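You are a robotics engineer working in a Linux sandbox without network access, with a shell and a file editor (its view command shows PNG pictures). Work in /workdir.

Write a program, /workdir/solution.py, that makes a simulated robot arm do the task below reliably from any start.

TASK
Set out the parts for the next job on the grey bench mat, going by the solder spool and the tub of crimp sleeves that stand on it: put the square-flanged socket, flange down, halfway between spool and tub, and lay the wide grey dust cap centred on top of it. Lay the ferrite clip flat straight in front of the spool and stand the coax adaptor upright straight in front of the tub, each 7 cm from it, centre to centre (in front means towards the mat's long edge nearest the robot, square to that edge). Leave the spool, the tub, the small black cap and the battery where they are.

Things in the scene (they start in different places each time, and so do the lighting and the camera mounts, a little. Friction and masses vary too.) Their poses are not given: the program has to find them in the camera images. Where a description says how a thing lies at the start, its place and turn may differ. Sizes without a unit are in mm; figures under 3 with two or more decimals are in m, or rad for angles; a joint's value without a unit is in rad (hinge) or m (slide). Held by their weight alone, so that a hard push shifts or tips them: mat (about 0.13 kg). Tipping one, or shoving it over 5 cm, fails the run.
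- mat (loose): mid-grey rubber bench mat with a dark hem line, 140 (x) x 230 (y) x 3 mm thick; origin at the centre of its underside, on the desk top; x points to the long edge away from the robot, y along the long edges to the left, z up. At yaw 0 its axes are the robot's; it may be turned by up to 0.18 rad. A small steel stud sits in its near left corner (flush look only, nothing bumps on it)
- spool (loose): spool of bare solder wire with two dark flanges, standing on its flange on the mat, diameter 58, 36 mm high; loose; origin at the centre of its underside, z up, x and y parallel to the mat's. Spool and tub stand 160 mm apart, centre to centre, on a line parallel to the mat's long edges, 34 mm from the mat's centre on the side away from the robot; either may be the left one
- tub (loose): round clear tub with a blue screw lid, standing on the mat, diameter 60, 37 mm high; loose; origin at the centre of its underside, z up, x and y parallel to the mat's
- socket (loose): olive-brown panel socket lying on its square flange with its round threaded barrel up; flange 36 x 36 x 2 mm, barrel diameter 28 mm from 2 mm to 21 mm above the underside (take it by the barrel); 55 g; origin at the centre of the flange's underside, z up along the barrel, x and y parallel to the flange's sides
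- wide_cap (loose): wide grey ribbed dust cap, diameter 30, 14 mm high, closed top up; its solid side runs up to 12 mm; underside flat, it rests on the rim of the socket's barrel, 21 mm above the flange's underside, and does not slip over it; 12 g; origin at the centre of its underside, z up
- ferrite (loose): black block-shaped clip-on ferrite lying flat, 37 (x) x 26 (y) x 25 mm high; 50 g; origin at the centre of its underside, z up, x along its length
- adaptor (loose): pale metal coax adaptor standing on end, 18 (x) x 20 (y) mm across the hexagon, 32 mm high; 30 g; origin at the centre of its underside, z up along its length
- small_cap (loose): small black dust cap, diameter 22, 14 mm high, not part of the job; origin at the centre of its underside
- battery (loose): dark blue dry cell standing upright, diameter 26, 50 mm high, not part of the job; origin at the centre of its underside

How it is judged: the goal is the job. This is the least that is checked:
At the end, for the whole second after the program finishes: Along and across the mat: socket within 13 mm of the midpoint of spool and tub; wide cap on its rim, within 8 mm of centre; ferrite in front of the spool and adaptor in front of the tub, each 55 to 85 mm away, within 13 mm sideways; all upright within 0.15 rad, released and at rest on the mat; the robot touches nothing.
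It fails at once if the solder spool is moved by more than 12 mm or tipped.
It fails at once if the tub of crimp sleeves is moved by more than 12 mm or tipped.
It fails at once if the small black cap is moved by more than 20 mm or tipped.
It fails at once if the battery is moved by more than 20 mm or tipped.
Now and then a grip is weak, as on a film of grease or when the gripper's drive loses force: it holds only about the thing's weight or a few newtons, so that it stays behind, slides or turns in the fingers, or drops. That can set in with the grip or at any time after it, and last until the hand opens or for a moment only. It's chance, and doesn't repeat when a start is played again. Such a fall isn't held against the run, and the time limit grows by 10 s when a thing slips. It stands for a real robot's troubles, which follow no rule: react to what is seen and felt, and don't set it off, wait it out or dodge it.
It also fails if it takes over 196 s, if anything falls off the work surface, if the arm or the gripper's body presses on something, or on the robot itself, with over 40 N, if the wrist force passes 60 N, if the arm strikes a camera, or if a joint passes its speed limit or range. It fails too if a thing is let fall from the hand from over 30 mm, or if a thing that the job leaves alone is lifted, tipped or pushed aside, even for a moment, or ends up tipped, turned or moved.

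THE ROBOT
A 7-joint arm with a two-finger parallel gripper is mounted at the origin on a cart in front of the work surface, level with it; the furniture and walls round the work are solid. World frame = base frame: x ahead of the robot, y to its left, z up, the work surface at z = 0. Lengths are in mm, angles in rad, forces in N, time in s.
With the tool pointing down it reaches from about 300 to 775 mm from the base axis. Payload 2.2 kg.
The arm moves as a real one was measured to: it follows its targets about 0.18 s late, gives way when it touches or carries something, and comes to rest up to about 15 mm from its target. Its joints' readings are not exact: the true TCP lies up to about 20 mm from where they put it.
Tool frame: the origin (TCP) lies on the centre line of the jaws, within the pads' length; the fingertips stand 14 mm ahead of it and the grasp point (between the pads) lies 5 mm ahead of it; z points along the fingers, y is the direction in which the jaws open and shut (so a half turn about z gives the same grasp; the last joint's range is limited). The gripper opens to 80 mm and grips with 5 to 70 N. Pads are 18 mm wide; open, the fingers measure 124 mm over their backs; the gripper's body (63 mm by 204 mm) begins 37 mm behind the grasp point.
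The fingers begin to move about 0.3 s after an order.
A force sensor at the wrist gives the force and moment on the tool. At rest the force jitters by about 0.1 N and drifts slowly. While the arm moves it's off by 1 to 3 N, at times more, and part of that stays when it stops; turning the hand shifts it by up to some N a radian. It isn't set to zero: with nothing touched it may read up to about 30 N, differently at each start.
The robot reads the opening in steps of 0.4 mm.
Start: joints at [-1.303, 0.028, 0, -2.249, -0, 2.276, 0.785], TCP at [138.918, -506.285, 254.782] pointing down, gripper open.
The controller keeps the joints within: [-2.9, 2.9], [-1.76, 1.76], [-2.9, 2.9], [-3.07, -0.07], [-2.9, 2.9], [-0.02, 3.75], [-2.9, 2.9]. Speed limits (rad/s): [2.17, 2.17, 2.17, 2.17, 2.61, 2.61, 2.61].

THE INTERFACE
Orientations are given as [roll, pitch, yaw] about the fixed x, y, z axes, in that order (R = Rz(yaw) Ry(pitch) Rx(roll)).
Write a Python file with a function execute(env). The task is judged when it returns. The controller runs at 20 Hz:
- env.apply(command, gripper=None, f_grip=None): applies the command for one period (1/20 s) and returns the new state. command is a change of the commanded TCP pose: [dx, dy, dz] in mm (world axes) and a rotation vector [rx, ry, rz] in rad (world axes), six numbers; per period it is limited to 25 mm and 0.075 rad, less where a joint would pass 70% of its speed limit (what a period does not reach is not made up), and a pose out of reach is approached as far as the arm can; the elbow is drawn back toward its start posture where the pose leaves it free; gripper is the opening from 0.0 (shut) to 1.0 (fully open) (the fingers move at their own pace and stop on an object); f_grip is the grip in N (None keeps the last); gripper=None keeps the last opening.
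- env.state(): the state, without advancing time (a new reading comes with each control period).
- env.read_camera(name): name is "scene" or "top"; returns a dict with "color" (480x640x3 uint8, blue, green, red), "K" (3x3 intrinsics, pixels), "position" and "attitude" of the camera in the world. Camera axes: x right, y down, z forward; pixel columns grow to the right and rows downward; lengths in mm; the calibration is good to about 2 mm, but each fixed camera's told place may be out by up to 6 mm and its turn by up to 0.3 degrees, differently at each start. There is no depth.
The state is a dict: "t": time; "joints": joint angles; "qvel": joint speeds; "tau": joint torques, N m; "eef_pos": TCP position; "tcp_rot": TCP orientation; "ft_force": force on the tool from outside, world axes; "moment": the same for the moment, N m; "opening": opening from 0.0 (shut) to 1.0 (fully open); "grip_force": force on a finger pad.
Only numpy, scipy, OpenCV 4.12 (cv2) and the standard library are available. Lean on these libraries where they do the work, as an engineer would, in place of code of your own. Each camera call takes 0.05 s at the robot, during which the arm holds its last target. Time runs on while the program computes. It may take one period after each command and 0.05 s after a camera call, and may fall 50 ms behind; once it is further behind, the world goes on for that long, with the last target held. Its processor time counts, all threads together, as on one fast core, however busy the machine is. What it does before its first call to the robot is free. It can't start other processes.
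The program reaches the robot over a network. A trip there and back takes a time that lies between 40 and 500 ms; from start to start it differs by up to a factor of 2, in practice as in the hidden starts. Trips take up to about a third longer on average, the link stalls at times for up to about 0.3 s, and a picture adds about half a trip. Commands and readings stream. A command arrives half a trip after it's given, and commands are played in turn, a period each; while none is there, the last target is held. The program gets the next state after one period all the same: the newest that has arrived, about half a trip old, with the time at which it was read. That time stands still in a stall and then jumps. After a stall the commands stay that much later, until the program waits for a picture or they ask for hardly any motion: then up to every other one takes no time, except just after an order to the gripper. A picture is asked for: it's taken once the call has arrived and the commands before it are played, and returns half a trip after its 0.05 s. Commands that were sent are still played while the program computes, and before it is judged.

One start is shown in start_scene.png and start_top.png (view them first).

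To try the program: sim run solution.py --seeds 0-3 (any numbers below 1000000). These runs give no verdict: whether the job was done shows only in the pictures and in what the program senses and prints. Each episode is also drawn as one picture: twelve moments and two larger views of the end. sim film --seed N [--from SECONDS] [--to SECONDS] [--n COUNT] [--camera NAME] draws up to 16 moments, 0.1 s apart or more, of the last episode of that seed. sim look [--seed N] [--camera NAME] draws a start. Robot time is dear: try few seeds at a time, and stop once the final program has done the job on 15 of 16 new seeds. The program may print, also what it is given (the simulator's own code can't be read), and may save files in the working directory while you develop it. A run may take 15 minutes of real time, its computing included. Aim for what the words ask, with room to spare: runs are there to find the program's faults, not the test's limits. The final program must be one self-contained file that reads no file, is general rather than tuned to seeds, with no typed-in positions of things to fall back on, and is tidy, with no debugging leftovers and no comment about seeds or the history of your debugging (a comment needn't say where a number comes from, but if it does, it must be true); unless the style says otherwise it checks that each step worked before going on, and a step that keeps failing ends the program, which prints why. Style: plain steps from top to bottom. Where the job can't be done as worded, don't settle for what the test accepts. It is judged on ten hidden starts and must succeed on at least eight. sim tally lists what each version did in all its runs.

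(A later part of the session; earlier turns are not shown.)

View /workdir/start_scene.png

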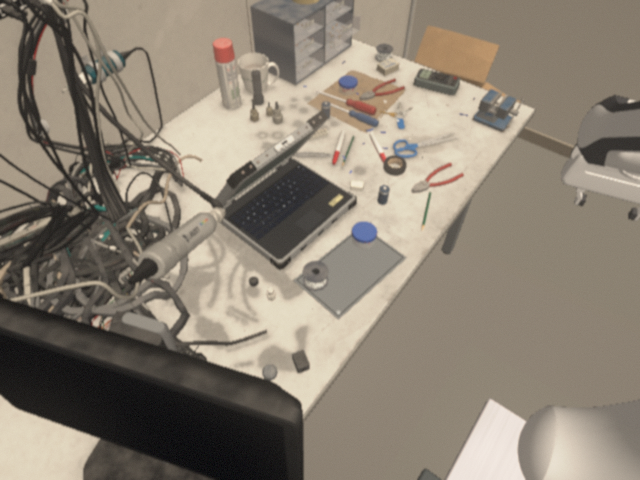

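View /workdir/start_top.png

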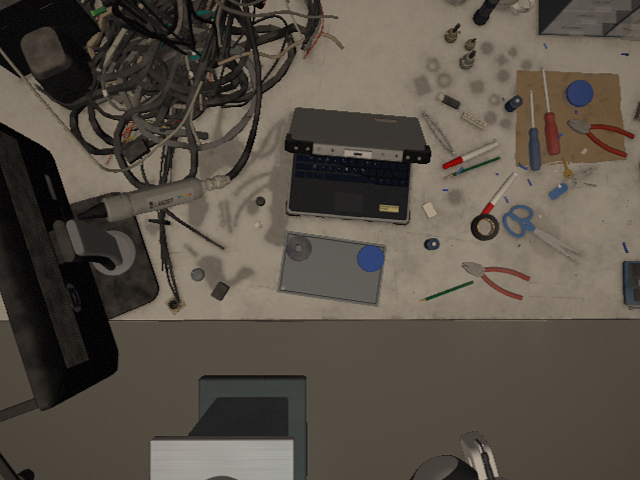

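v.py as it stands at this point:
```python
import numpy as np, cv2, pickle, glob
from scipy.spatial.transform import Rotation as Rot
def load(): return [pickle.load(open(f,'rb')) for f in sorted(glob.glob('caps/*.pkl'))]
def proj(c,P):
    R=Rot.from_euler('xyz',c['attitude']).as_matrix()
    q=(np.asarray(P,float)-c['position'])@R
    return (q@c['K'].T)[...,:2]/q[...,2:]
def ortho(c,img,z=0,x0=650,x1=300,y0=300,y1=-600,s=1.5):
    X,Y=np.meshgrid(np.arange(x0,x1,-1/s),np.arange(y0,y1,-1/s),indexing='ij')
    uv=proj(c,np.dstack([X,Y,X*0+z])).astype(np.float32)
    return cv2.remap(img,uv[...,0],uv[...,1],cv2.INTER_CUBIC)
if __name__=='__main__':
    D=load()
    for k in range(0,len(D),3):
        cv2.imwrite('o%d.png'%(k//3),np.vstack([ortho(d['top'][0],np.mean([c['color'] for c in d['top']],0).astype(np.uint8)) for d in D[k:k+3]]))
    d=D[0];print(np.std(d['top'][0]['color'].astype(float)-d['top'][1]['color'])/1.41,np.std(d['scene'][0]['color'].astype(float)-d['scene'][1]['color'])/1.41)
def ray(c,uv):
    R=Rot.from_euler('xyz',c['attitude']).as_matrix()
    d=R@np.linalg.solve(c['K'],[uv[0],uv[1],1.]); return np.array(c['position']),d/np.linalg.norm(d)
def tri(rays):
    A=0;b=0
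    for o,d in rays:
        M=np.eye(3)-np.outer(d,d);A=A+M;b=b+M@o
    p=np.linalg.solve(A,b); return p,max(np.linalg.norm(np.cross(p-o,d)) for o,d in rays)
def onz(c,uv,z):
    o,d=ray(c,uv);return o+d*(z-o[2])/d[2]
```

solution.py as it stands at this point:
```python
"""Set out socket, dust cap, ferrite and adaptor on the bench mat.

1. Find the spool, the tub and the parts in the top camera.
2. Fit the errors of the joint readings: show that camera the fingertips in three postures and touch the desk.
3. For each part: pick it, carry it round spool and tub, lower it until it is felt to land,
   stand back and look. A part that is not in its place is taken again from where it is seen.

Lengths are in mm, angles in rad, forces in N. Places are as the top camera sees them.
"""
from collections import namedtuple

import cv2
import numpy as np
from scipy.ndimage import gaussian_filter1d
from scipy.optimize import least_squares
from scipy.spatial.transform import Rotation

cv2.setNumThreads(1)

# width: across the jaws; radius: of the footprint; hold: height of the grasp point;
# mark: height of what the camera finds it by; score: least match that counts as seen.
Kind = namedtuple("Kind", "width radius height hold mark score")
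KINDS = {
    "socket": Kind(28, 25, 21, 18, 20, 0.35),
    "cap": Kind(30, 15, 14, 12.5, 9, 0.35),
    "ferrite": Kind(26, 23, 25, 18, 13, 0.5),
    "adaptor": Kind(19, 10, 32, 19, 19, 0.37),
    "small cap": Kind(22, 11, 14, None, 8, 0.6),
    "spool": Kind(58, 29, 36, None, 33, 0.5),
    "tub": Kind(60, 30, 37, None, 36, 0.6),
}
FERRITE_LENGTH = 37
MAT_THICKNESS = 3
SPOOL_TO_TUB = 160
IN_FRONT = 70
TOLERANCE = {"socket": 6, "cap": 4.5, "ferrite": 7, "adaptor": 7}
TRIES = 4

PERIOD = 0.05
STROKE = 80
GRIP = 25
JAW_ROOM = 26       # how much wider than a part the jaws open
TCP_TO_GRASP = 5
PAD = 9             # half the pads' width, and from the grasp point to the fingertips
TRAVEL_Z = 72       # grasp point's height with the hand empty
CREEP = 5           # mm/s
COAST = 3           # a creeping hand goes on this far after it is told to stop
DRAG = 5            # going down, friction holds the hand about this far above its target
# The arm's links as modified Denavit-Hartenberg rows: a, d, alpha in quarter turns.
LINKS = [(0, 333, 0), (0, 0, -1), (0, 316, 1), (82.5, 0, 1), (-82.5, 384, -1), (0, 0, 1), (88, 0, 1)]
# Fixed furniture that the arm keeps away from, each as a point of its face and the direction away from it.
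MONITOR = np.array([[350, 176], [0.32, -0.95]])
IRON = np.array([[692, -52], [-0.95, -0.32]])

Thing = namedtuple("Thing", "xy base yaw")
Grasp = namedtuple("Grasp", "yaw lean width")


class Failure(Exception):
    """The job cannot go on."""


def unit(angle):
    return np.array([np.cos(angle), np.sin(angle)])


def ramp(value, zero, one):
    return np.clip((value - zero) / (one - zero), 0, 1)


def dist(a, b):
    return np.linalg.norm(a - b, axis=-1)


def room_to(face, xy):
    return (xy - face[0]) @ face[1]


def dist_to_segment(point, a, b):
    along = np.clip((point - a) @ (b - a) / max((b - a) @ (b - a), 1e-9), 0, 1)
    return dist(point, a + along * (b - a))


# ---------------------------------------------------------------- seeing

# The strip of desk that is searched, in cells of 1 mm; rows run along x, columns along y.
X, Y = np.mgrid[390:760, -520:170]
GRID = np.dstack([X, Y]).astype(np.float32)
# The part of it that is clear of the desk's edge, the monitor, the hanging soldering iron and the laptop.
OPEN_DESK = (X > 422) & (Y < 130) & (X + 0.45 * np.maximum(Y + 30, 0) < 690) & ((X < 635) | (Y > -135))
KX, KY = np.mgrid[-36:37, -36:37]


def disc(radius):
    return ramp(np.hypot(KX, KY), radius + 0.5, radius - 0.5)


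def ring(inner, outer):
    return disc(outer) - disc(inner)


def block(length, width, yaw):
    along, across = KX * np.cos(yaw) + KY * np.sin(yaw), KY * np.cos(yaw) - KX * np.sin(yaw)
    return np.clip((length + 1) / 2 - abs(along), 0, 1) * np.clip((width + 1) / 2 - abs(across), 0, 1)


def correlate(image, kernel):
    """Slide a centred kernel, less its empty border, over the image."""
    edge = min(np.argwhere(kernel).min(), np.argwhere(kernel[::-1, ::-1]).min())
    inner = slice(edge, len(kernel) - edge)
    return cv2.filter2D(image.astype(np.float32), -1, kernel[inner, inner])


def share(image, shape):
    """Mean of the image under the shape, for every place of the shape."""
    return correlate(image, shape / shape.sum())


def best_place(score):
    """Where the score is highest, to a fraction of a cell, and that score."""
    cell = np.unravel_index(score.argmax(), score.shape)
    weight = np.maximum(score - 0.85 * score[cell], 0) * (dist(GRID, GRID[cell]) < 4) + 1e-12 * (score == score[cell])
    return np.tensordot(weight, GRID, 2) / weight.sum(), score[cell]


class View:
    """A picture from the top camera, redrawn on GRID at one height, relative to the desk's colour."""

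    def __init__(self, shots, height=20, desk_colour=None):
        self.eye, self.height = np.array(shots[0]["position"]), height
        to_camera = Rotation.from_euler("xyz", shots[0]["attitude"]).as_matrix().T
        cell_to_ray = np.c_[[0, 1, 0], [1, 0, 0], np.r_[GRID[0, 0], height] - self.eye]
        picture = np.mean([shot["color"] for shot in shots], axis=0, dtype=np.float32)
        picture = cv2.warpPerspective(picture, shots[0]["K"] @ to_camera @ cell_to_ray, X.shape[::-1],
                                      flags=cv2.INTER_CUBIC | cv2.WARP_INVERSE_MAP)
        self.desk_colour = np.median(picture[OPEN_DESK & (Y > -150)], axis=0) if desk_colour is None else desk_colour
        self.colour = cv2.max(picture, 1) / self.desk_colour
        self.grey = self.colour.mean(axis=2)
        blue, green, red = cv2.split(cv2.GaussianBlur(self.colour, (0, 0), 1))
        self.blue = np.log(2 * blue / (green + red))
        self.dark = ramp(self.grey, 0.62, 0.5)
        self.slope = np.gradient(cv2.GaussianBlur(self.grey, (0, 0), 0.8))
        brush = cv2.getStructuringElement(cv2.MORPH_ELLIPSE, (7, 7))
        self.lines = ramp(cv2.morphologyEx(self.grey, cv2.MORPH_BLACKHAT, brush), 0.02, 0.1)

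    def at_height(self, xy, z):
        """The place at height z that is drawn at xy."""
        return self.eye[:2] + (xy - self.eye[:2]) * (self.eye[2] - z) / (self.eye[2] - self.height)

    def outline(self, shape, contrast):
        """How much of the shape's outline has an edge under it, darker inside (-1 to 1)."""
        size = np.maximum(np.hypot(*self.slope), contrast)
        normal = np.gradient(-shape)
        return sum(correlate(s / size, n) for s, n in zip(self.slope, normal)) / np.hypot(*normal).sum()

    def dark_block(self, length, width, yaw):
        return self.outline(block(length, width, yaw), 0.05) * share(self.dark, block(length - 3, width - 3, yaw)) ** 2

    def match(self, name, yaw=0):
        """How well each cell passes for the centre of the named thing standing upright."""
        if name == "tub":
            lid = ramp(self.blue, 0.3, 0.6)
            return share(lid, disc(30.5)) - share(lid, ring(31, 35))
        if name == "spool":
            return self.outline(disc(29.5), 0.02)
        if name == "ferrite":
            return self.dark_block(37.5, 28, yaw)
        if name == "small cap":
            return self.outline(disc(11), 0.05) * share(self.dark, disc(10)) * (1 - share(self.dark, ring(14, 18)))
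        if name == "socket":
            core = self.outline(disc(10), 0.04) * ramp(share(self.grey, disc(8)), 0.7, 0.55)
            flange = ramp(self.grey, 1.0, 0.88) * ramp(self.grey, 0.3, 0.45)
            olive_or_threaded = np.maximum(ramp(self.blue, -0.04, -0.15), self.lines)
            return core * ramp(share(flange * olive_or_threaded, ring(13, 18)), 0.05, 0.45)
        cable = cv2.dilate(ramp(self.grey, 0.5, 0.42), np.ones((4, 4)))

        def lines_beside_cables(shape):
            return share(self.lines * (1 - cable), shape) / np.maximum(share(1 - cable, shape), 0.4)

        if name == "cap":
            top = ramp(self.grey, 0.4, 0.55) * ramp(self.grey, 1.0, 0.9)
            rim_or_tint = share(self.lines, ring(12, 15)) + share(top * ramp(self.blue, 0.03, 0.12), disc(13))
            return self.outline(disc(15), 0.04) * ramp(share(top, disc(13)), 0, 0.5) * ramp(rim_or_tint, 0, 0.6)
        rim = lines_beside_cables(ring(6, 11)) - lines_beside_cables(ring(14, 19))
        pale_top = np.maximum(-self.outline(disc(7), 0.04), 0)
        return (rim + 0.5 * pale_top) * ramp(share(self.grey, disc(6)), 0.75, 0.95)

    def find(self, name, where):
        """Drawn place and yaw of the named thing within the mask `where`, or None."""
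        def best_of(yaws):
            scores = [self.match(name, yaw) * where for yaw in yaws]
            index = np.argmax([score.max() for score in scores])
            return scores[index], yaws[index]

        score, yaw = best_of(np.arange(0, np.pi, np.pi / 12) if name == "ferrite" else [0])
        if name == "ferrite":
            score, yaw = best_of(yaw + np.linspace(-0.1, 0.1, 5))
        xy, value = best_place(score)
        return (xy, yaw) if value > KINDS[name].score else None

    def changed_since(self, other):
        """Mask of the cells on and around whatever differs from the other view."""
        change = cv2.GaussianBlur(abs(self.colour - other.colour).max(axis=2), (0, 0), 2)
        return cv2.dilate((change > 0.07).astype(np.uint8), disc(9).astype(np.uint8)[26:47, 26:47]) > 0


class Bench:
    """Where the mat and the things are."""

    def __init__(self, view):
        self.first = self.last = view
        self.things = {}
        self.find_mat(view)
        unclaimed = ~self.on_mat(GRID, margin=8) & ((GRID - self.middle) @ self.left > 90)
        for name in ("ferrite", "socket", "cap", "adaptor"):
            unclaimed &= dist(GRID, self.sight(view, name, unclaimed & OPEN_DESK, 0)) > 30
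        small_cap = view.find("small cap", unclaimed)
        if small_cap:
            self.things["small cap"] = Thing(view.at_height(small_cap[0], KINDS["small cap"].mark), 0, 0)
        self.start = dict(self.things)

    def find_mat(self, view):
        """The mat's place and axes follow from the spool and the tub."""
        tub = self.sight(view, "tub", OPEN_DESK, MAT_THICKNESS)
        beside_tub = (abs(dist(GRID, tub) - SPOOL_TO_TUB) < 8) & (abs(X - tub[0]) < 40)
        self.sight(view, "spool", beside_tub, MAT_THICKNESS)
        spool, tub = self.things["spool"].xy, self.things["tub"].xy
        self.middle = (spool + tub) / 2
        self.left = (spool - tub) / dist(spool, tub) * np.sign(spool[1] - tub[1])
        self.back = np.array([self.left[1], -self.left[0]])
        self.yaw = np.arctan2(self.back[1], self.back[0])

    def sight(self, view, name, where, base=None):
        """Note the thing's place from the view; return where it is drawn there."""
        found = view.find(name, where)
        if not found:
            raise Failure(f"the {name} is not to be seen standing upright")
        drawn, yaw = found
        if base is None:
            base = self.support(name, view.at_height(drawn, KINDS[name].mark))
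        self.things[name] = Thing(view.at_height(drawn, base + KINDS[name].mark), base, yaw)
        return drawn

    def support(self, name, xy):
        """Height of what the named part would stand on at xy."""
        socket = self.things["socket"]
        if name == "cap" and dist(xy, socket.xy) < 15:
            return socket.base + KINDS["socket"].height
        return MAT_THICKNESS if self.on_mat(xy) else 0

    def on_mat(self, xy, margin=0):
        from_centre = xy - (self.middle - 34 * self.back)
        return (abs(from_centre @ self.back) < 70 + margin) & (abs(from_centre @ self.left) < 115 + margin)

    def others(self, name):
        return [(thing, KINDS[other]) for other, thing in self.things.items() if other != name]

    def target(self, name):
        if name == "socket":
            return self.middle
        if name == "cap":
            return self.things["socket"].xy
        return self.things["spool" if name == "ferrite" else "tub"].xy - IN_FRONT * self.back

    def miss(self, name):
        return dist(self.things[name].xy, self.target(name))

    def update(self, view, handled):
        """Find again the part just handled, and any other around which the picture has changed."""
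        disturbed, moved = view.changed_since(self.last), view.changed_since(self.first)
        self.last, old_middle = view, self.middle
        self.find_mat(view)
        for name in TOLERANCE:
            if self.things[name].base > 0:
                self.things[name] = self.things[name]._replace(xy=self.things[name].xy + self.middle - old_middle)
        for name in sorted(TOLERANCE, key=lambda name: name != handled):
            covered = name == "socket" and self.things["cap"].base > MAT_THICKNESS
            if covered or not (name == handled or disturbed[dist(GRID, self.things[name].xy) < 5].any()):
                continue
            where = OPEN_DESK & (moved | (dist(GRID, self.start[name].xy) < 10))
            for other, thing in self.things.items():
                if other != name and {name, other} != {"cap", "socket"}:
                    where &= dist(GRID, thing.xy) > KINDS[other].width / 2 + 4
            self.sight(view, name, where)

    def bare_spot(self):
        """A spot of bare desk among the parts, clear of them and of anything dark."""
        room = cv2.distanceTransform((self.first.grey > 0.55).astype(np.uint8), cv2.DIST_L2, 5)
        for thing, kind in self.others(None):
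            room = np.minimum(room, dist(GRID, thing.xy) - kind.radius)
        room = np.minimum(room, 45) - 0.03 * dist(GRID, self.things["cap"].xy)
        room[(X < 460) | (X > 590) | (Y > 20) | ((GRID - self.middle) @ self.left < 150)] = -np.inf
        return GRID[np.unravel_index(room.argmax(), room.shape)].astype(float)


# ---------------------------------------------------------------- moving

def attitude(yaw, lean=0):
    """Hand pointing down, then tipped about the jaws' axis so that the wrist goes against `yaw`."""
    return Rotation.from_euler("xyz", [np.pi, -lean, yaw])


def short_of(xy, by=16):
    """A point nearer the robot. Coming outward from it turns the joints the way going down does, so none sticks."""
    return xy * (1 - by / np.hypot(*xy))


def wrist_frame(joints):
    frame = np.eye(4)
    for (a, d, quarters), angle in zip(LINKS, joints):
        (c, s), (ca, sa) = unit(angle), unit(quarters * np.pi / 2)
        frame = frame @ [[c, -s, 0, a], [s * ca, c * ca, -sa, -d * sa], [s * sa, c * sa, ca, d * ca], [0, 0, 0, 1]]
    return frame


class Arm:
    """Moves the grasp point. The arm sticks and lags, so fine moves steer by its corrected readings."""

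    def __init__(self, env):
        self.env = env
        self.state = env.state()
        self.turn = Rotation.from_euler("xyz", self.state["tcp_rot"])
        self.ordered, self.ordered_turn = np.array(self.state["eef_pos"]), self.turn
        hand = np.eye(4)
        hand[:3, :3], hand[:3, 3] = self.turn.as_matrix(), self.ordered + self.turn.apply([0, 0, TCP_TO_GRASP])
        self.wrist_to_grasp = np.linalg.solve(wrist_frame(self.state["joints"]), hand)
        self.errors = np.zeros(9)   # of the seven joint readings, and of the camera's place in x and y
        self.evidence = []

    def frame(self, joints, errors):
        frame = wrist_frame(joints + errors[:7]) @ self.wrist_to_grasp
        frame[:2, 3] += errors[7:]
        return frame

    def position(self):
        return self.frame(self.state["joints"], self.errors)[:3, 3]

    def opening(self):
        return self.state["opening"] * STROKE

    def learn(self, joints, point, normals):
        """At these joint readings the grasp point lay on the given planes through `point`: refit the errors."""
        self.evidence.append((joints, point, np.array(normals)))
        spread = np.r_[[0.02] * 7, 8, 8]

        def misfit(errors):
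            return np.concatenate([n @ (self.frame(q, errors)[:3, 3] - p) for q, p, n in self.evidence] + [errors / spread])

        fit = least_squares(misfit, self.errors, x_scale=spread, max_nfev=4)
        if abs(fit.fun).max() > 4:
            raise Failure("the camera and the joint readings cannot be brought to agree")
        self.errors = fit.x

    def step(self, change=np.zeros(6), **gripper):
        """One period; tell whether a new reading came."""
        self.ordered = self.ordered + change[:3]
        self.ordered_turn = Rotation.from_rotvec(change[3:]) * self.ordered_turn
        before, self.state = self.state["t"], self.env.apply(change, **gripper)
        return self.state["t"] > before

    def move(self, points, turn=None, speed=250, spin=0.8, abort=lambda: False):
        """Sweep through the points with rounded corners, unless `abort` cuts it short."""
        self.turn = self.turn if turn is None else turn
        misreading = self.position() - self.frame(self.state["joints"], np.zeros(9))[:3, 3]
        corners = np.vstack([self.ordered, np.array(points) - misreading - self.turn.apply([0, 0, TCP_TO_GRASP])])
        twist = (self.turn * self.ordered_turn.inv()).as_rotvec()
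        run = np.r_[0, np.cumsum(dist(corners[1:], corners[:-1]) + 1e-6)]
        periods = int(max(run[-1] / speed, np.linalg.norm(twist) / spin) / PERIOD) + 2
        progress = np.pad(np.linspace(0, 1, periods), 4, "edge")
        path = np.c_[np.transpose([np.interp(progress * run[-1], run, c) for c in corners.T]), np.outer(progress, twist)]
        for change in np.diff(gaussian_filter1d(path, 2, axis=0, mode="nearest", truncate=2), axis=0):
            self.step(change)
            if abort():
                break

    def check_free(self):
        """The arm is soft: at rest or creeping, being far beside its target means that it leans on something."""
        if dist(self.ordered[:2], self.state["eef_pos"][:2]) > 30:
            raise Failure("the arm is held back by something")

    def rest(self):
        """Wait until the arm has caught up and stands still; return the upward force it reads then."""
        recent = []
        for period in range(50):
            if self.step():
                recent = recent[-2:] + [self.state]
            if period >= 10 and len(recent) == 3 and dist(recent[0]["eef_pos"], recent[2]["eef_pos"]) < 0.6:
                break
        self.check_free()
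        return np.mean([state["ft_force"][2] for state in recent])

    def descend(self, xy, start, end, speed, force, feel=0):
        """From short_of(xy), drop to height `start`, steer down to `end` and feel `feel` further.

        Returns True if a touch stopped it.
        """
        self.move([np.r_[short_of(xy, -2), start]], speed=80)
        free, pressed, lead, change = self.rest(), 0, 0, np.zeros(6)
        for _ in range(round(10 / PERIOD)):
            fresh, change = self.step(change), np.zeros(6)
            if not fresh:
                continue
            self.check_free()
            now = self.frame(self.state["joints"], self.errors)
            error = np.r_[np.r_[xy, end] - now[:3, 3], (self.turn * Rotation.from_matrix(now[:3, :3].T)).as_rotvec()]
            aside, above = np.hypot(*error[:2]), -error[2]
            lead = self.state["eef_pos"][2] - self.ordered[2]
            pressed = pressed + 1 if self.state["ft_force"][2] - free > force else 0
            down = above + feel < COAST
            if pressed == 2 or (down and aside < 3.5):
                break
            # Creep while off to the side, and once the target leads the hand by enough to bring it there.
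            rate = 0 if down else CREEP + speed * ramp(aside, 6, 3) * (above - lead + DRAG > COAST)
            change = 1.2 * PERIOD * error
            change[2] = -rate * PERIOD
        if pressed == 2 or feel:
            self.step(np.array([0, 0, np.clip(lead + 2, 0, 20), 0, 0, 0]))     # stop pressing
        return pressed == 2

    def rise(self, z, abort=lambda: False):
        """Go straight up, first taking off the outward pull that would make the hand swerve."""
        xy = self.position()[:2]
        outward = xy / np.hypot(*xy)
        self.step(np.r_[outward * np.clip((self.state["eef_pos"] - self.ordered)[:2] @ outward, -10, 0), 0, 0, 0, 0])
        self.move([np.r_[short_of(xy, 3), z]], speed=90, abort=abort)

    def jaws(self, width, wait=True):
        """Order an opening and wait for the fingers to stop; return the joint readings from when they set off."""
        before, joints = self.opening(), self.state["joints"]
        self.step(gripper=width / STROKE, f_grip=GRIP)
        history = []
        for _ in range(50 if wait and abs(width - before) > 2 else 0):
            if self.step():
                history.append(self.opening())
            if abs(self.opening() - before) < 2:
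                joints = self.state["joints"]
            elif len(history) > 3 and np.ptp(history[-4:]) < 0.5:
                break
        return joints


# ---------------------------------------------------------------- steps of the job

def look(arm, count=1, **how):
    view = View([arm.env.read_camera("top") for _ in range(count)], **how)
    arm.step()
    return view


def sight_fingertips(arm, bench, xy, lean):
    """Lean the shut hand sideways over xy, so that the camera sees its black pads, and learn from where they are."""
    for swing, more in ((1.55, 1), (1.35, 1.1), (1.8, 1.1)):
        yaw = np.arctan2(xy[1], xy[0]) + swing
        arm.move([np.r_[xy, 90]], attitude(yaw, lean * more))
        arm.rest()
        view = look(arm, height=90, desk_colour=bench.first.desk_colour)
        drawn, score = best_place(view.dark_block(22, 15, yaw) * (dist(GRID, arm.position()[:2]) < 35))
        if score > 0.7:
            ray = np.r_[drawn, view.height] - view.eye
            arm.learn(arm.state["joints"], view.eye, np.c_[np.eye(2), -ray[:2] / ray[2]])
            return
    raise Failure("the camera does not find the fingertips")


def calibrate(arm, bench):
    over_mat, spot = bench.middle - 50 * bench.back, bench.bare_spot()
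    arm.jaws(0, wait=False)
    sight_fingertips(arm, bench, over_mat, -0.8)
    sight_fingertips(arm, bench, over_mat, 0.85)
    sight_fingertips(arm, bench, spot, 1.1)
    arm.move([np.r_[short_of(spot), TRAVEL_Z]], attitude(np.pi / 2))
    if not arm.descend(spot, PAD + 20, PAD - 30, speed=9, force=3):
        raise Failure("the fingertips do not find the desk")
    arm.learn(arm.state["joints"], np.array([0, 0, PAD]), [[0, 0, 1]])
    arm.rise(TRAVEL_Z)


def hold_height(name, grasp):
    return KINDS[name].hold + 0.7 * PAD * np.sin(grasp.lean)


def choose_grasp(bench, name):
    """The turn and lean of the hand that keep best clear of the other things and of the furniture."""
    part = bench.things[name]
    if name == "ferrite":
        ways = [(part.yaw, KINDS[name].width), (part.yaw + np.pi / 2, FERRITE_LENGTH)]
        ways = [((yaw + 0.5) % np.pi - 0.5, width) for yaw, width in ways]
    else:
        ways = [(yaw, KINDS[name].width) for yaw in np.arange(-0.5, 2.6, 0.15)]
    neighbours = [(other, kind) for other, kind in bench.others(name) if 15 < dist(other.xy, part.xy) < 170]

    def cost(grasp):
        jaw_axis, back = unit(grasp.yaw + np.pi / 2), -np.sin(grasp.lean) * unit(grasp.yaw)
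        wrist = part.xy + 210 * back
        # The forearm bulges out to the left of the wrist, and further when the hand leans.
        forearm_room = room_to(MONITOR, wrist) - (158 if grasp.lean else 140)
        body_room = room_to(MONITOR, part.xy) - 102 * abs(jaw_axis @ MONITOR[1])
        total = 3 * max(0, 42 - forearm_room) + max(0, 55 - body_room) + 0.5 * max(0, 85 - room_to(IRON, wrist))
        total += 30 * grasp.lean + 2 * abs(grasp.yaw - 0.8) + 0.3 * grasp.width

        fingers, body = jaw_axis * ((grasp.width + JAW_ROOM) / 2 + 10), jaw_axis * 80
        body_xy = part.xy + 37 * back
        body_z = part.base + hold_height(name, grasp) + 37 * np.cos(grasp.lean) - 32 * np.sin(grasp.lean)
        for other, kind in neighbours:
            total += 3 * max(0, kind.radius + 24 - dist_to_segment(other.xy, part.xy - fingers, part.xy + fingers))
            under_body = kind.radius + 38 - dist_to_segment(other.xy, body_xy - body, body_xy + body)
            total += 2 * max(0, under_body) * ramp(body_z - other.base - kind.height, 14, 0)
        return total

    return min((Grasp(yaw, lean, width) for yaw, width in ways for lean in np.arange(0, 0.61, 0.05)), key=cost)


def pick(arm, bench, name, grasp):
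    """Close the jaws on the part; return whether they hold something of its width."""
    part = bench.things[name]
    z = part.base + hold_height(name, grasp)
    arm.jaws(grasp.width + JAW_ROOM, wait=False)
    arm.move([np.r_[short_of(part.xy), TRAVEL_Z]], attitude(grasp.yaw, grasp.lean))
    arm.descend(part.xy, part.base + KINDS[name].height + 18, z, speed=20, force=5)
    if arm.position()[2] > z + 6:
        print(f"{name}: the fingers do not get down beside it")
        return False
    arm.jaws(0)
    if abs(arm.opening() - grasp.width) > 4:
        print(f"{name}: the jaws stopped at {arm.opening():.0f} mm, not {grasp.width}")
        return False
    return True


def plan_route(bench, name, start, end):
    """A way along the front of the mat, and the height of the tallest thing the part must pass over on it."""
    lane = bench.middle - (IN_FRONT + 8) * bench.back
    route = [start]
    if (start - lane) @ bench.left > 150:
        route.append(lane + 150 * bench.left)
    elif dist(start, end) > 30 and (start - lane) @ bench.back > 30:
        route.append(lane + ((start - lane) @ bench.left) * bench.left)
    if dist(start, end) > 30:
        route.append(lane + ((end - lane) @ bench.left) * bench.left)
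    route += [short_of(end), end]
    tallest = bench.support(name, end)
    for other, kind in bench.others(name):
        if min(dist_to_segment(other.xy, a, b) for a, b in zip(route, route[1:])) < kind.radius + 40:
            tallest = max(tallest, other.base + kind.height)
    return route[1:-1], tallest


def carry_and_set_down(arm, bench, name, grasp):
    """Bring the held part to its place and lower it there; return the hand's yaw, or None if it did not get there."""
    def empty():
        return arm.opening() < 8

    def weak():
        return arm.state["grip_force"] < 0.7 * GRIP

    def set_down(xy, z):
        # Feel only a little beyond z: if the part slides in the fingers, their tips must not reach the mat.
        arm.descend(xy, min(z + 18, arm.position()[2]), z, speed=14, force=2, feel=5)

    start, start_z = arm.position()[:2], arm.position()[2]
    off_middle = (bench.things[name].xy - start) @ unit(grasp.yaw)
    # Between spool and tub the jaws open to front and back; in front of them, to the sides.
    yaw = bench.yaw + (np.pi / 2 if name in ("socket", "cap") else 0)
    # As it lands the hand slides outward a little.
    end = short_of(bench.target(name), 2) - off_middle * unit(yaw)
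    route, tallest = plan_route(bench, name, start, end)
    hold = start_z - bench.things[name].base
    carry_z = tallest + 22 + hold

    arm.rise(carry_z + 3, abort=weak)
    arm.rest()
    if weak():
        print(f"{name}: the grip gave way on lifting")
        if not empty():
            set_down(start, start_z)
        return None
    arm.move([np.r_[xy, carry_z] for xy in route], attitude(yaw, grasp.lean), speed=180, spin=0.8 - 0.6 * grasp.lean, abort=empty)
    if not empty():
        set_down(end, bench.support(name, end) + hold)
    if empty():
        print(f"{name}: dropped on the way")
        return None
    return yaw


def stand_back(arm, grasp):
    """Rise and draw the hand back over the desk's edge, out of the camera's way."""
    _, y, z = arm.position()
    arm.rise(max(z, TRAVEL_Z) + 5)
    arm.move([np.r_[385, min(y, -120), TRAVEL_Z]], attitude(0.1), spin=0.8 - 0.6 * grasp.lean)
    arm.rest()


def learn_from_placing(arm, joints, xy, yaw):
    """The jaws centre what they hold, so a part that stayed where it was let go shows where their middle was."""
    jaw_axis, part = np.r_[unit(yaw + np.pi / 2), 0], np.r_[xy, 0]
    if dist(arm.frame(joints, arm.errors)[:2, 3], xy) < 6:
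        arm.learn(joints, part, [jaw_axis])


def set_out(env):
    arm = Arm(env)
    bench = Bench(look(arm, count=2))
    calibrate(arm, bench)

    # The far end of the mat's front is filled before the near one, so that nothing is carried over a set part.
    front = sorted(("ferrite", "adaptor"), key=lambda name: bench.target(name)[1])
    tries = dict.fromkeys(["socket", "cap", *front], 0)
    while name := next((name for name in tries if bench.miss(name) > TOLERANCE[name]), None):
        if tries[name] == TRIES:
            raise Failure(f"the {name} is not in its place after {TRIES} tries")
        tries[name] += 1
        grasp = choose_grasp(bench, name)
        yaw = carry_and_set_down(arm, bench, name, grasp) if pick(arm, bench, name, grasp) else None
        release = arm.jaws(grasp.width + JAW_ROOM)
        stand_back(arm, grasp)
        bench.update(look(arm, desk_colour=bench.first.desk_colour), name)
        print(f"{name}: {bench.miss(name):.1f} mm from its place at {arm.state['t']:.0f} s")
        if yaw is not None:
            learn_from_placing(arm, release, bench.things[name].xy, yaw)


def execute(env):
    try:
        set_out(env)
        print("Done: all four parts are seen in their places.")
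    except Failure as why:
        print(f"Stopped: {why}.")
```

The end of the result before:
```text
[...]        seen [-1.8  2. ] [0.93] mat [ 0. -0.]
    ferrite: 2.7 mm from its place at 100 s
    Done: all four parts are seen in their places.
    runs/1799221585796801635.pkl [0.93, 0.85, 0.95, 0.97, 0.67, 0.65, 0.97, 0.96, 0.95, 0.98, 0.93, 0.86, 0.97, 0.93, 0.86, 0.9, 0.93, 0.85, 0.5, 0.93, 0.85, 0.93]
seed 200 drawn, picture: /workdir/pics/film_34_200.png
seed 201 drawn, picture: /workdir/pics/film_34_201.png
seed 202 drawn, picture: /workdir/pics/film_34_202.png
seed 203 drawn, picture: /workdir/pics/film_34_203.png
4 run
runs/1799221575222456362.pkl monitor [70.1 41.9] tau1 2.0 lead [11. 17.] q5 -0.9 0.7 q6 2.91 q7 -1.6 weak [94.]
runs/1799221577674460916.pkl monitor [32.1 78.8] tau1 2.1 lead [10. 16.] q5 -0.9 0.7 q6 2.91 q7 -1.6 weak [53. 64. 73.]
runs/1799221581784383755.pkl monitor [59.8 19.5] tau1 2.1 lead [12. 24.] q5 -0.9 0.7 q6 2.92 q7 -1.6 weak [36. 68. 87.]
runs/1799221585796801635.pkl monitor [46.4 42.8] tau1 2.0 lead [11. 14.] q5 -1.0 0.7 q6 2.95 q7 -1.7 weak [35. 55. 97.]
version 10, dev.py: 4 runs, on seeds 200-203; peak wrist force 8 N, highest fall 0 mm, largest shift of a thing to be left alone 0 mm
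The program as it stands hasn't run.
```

```bash
cd /workdir; python3 - <<'E'
s=open('solution.py').read()
def rep(a,b):
    global s
    assert s.count(a)==1,a
    s=s.replace(a,b)
rep('''    def check_free(self):
        """The arm is soft: at rest or creeping, being far beside its target means that it leans on something."""
        if dist(self.ordered[:2], self.state["eef_pos"][:2]) > 30:
''','''    def behind(self):
        return dist(self.ordered[:2], self.state["eef_pos"][:2])

    def check_free(self):
        """The arm is soft: at rest or creeping, being far beside its target means that it leans on something."""
        if self.behind() > 35:
''')
rep('''            if period >= 10 and len(recent) == 3 and dist(recent[0]["eef_pos"], recent[2]["eef_pos"]) < 0.6:
''','''            still = len(recent) == 3 and dist(recent[0]["eef_pos"], recent[2]["eef_pos"]) < 0.6
            if period >= 10 and still and self.behind() < 18:
''')
open('solution.py','w').write(s)
E
cat > inj.py <<'E'

_cs=carry_and_set_down;_done=set();_st=Arm.step;_arm={}
def carry_and_set_down(arm,bench,name,grasp):
    _arm.clear()
    if name not in _done: _done.add(name);_arm.update(y=-110-50*np.random.default_rng().random()*(1 if name in('ferrite','adaptor') else 3),n=0,w=grasp.width,y0=arm.ordered[1])
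    try: return _cs(arm,bench,name,grasp)
    finally: _arm.clear()
def _step(s,c=np.zeros(6),**k):
    if _arm and (_arm['n'] or s.ordered[1]<min(_arm['y'],_arm['y0']-20)):
        _arm['n']+=1
        if _arm['n']==1: k=dict(gripper=(_arm['w']+4)/80)
        if _arm['n']==6: k=dict(gripper=0.)
    return _st(s,c,**k)
Arm.step=_step
E
cat solution.py tail.py inj.py > dev.py; mv runs/* old; sim run dev.py --seeds 204-206 | grep -v 'jaws [456]'; cat > v8.py <<'E'
from v import *
import sys
rows=[]
for f in sys.argv[1:]:
    log,shots=pickle.load(open(f,'rb'))
    ims=[ortho(s,s['color'],25,620,410,-60,-420,1.35) for s in shots[5:]]
    ims=[np.clip(i*1.4,0,255).astype('u1') for i in ims];ims+=[ims[0]*0]*8
    rows+=[np.hstack(ims[:4]),np.hstack(ims[4:8])]
cv2.imwrite('a.png',np.vstack(rows))
E
python3 v8.py runs/*
```

View /workdir/a.png

```text
seed 204: ran (153.99 s, 2.45 s of it while the program computed)
  peaks (forces smoothed over 0.04 s; joint_speed as a share of its limit): {'wrist_N': 8.0, 'joint_speed': 0.41}
  printed:
       t14.7-18.9 descend [515. -46. -21.] err [ 0.2 -0.3 29.8] touch True
       t20.1 cal [-2.2 11.7  4.8 -6.8 16.4  2.8 -0. ] [ 4.6 -3. ]
       socket [0.85, 0.0, 28.0]
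       t21.5-24.8 descend [ 525.2 -115.3   18. ] err [-0.4  0.1  2.4] touch False
       t25.8 jaws 0 25.8 24.8 [ 525.8 -115.5   17.6]
       t29.1-33.1 descend [ 552.4 -287.1   20.5] err [ 0.2 -0.8 -2.5] touch False
    socket: dropped on the way
       seen [-78.4  24.9] [0.96] mat [-0.  0.]
    socket: 82.2 mm from its place at 39 s
       socket [0.85, 0.0, 28.0]
       t40.4-44.0 descend [ 478.5 -255.7   21. ] err [-1.  -1.4  3. ] touch False
       t45.0 jaws 0 25.8 24.9 [ 478.1 -257.6   20.4]
       t47.6-51.5 descend [ 552.1 -289.2   20.4] err [ 1.1 -0.8  0. ] touch True
       seen [-0.1  0.4] [0.96] mat [-0. -0.]
    socket: 0.4 mm from its place at 57 s
       cap [0.4, 0.0, 30.0]
       t58.3-61.6 descend [ 465.  -120.5   12.5] err [-0.5 -0.5  2.1] touch False
       t62.7 jaws 0 28.0 24.9 [ 465.6 -120.9   11.5]
       t66.2-69.9 descend [ 552.3 -286.7   35.5] err [ 0.5 -0.4 -2.4] touch False
    cap: dropped on the way
       seen [-85.4  67.4] [0.97] mat [-0.  0.]
    cap: 108.8 mm from its place at 75 s
       cap [0.7, 0.0, 30.0]
       t76.9-80.5 descend [ 476.  -212.6   15.5] err [-0.4 -0.3  2. ] touch False
       t81.6 jaws 0 28.0 24.9 [ 476.3 -213.3   14.7]
       t84.7-88.7 descend [ 552.5 -287.4   35.7] err [ 1.5 -0.9 -0. ] touch True
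       seen [0.2 0.6] [0.91] mat [-0. -0.]
    cap: 0.6 mm from its place at 94 s
       adaptor [0.85, 0.0, 19.0]
       t95.7-99.1 descend [466.9 -18.2  19. ] err [-0.1  0.1  2.7] touch False
       t100.2 jaws 0 18.1 25.0 [467.6 -18.2  17.9]
    adaptor: dropped on the way
       seen [ -6.7 146.2] [0.55] mat [-0. -0.]
    adaptor: 146.3 mm from its place at 107 s
       adaptor [0.85, 0.0, 19.0]
       t108.5-112.1 descend [ 484.4 -214.6   22. ] err [-0.2 -0.4  2.4] touch False
       t113.0 jaws 0 29.5 24.7 [ 484.7 -215.4   21.6]
    adaptor: the jaws stopped at 29 mm, not 19
       seen [ -3.6 137.8] [0.47] mat [-0.  0.]
    adaptor: 137.8 mm from its place at 118 s
       adaptor [0.85, 0.0, 19.0]
       t119.2-122.9 descend [ 486.5 -223.2   22. ] err [-0.3 -0.3  2.3] touch False
       t124.0 jaws 0 16.6 21.7 [ 486.8 -223.9   21.5]
       t127.0-130.9 descend [ 474.4 -359.4   21.5] err [ 1.2 -1.1 -0. ] touch True
       seen [9.5 0.6] [0.54] mat [-0. -0.]
    adaptor: 9.5 mm from its place at 135 s
       adaptor [0.25, 0.0, 19.0]
       t136.2-139.8 descend [ 486. -361.   22.] err [-0.7 -0.1  2.9] touch False
       t140.9 jaws 0 17.3 22.1 [ 486.1 -361.9   21.5]
       t143.6-148.1 descend [ 474.7 -359.5   21.3] err [ 0.9 -0.3 -0. ] touch True
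       seen [6.9 1.4] [0.57] mat [-0.  0.]
    adaptor: 7.0 mm from its place at 152 s
    Stopped: the adaptor is not in its place after 4 tries.
    runs/1799221832956927288.pkl [0.93, 0.91, 0.92, 0.96, 0.97, 0.77, 0.97, 0.96, 0.94, 0.95, 0.93, 0.91, 0.96, 0.93, 0.92, 0.96, 0.93, 0.91, 0.88, 0.97, 0.93, 0.91, 0.91, 0.93, 0.91, 0.55, 0.93, 0.91, 0.47, 0.93, 0.92, 0.54, 0.93, 0.91, 0.57]
seed 205: ran (186.72 s, 3.84 s of it while the program computed)
  peaks (forces smoothed over 0.04 s; joint_speed as a share of its limit): {'wrist_N': 7.85, 'joint_speed': 0.41}
  printed:
       t15.4-19.3 descend [532.  20. -21.] err [ 0.1 -0.2 30.7] touch True
       t20.5 cal [-1.8 11.2  8.6 -7.6 14.3  2.3  0. ] [-1.2  1.5]
       socket [0.85, 0.0, 28.0]
       t21.9-25.0 descend [560.8 -85.3  18. ] err [-0.7  0.1  3. ] touch False
       t26.0 jaws 0 25.8 24.9 [561.2 -85.5  17.1]
    socket: dropped on the way
       seen [-66.8 155.4] [0.96] mat [ 0. -0.]
    socket: 169.1 mm from its place at 33 s
       socket [0.85, 0.0, 28.0]
       t34.7-38.0 descend [ 522.2 -145.3   18. ] err [-0.5  0.1  2.6] touch False
       t39.0 jaws 0 25.8 24.9 [ 522.5 -145.7   17.6]
    socket: the grip gave way on lifting
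       t39.9-42.9 descend [ 522.5 -145.8   17.5] err [-0.3 -0.  -0.6] touch True
       seen [-67.8 156.3] [0.96] mat [ 0. -0.]
    socket: 170.3 mm from its place at 47 s
       socket [0.85, 0.0, 28.0]
       t48.9-52.2 descend [ 521.3 -144.3   18. ] err [-0.6  0.   2.9] touch False
       t53.2 jaws 0 25.8 14.1 [ 521.7 -144.6   18. ]
    socket: the grip gave way on lifting
       t53.9-56.4 descend [ 521.7 -144.8   17.9] err [-1.8  0.5 -2.3] touch False
       seen [-68.4 157.1] [0.96] mat [-0.  0.]
    socket: 171.3 mm from its place at 61 s
       socket [0.85, 0.0, 28.0]
       t62.5-65.8 descend [ 520.7 -143.3   18. ] err [-0.6  0.   2.8] touch False
       t66.8 jaws 0 25.8 24.9 [ 521.  -143.7   17.9]
       t69.9-73.6 descend [ 569.5 -306.3   20.9] err [ 0.6 -1.   0.1] touch True
       seen [-0.9  0.8] [0.96] mat [0.  0.1]
    socket: 1.2 mm from its place at 79 s
       cap [0.85, 0.0, 30.0]
       t80.7-83.8 descend [495.5 -26.7  12.5] err [-0.8  0.   2.7] touch False
       t84.8 jaws 0 28.0 24.9 [495.9 -26.9  12.1]
    cap: dropped on the way
       seen [-89.6 102.5] [0.87] mat [ 0.  -0.1]
    cap: 136.1 mm from its place at 93 s
       cap [0.4, 0.0, 30.0]
       t94.2-97.6 descend [ 492.9 -194.5   15.5] err [-0.9 -0.6  2.5] touch False
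       t98.6 jaws 0 27.7 24.9 [ 492.8 -195.7   15. ]
       t102.0-105.6 descend [ 568.7 -305.7   36. ] err [ 0.8 -0.5  0.1] touch True
       seen [0.6 0.3] [0.88] mat [-0. -0.]
    cap: 0.7 mm from its place at 111 s
       adaptor [0.85, 0.0, 19.0]
       t112.1-115.7 descend [ 458.3 -118.4   19. ] err [-0.3 -0.1  2.3] touch False
       t116.7 jaws 0 18.1 25.0 [ 458.7 -118.8   18.1]
    adaptor: dropped on the way
       seen [ -5.8 252.9] [0.62] mat [ 0. -0.]
    adaptor: 253.0 mm from its place at 123 s
       adaptor [0.85, 0.0, 19.0]
       t124.3-127.7 descend [ 515.2 -126.8   19. ] err [-0.3 -0.3  2.9] touch False
       t128.8 jaws 0 13.6 20.7 [ 515.6 -127.4   18.9]
    adaptor: the jaws stopped at 14 mm, not 19
       seen [  4.7 268.8] [0.64] mat [-0.  -0.1]
    adaptor: 268.8 mm from its place at 133 s
       adaptor [0.85, 0.0, 19.0]
       t134.9-138.5 descend [ 527.3 -112.2   19. ] err [-0.3 -0.1  2.1] touch False
       t139.5 jaws 0 19.2 23.2 [ 527.7 -112.7   18.1]
       t142.9-146.8 descend [ 491.1 -377.6   20.9] err [ 0.9 -0.8  0. ] touch True
       seen [1.8 1.5] [0.52] mat [ 0. -0.]
    adaptor: 2.3 mm from its place at 151 s
       ferrite [0.52, 0.15, 26.0]
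       t153.1-156.4 descend [645.9 -82.4  18.9] err [-0.7  0.3  2.3] touch False
       t157.4 jaws 0 25.8 24.9 [646.3 -82.2  18.3]
       t160.5-164.3 descend [ 509.4 -219.2   21.4] err [ 0.3 -0.1 -2.2] touch False
    ferrite: dropped on the way
       seen [-2.1 58.4] [0.93] mat [-0. -0.]
    ferrite: 58.4 mm from its place at 169 s
       ferrite [0.05, 0.0, 26.0]
       t170.1-173.5 descend [ 514.9 -161.6   18. ] err [-0.3 -0.1  2.5] touch False
       t174.6 jaws 0 25.8 25.0 [ 515.4 -162.    17.5]
       t176.8-180.5 descend [ 509.2 -219.2   20.5] err [ 1.3  0.1 -0. ] touch True
       seen [ 0.3 -0.3] [0.9] mat [ 0.  -0.1]
    ferrite: 0.5 mm from its place at 185 s
    Done: all four parts are seen in their places.
    runs/1799221876247953422.pkl [0.97, 0.84, 0.9, 0.96, 0.96, 0.8, 0.97, 0.97, 0.93, 0.98, 0.97, 0.84, 0.96, 0.97, 0.84, 0.96, 0.97, 0.83, 0.96, 0.97, 0.84, 0.96, 0.97, 0.84, 0.87, 0.97, 0.84, 0.88, 0.97, 0.84, 0.62, 0.97, 0.84, 0.64, 0.97, 0.84, 0.52, 0.97, 0.84, 0.93, 0.97, 0.84, 0.9]
seed 206: ran (143.6 s, 3.31 s of it while the program computed)
  peaks (forces smoothed over 0.04 s; joint_speed as a share of its limit): {'wrist_N': 5.62, 'joint_speed': 0.42}
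  printed:
       t14.2-18.4 descend [590. -48. -21.] err [ 0.  -0.1 28.3] touch True
       t19.6 cal [ -0.7  10.3   9.  -10.1  13.    3.9  -0. ] [-2.   0.1]
       socket [0.85, 0.0, 28.0]
       t21.0-24.1 descend [548.8  18.4  18. ] err [-0.7  0.5  2.6] touch False
       t25.1 jaws 0 25.8 24.8 [549.2  18.7  17.6]
       t29.0-33.2 descend [ 562.4 -220.7   20.6] err [ 0.7 -0.5  0. ] touch True
       seen [-0.8  1.2] [0.96] mat [-0. -0.]
    socket: 1.4 mm from its place at 39 s
       cap [0.55, 0.4, 30.0]
       t40.5-43.9 descend [682.4 -43.8  15. ] err [-0.5 -0.   1.9] touch False
       t44.9 jaws 0 28.0 25.0 [683.  -44.1  14. ]
       t49.3-52.7 descend [ 561.7 -219.6   38.1] err [-0.1  0.1 -2.4] touch False
    cap: dropped on the way
       seen [-69.7  20.7] [0.95] mat [-0.  0.]
    cap: 72.7 mm from its place at 59 s
       cap [-0.05, 0.0, 30.0]
       t60.0-63.3 descend [ 496.1 -196.2   15.5] err [-0.7  0.   2.4] touch False
       t64.3 jaws 0 28.0 25.0 [ 496.4 -196.5   14.9]
       t68.3-72.2 descend [ 562.4 -220.1   36. ] err [ 1.3 -0.6  0. ] touch True
       seen [-0.3  1.2] [0.86] mat [ 0. -0.]
    cap: 1.3 mm from its place at 77 s
       ferrite [-0.31, 0.0, 26.0]
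       t78.7-81.9 descend [448.5 -40.2  18. ] err [-0.6 -0.3  2.9] touch False
       t82.9 jaws 0 25.8 25.0 [448.9 -40.5  16.7]
    ferrite: dropped on the way
       seen [-18.3 146.5] [0.87] mat [-0.  0.]
    ferrite: 147.6 mm from its place at 89 s
       ferrite [-0.26, 0.0, 26.0]
       t90.8-94.0 descend [ 480.5 -149.1   21. ] err [-0.3  0.4  2.3] touch False
       t95.0 jaws 0 25.8 25.0 [ 481.  -149.2   20.2]
       t97.7-101.8 descend [ 488.1 -295.5   20.2] err [ 0.1 -1.5  0.1] touch True
       seen [-0.3  0. ] [0.95] mat [-0. -0.]
    ferrite: 0.4 mm from its place at 106 s
       adaptor [1.45, 0.15, 19.0]
       t108.7-112.1 descend [455.1  29.5  19.9] err [-0.2  0.5  2.6] touch False
       t113.1 jaws 0 18.1 25.0 [455.6  29.9  19.3]
       t117.1-120.8 descend [ 498.1 -138.    22.3] err [ 0.5 -0.1 -2.3] touch False
    adaptor: dropped on the way
       seen [-51.5 -10.8] [0.59] mat [-0.  0.]
    adaptor: 52.6 mm from its place at 125 s
       adaptor [0.85, 0.0, 19.0]
       t126.7-130.3 descend [ 447.5 -145.9   19. ] err [-0.3  0.1  2.1] touch False
       t131.2 jaws 0 21.4 23.1 [ 447.8 -146.3   17.9]
       t134.2-138.0 descend [ 497.5 -137.9   20.9] err [ 1.1 -0.3 -0.3] touch True
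       seen [-5.1  1. ] [0.45] mat [-0. -0.]
    adaptor: 5.2 mm from its place at 142 s
    Done: all four parts are seen in their places.
    runs/1799221809589521684.pkl [0.9, 0.9, 0.92, 0.96, 0.94, 0.67, 0.46, 0.93, 0.94, 0.91, 0.9, 0.9, 0.96, 0.9, 0.9, 0.95, 0.95, 0.9, 0.9, 0.86, 0.9, 0.91, 0.87, 0.9, 0.9, 0.95, 0.9, 0.91, 0.59, 0.9, 0.91, 0.45]
seed 204 drawn, picture: /workdir/pics/film_37_204.png
seed 205 drawn, picture: /workdir/pics/film_37_205.png
seed 206 drawn, picture: /workdir/pics/film_37_206.png
3 run
```

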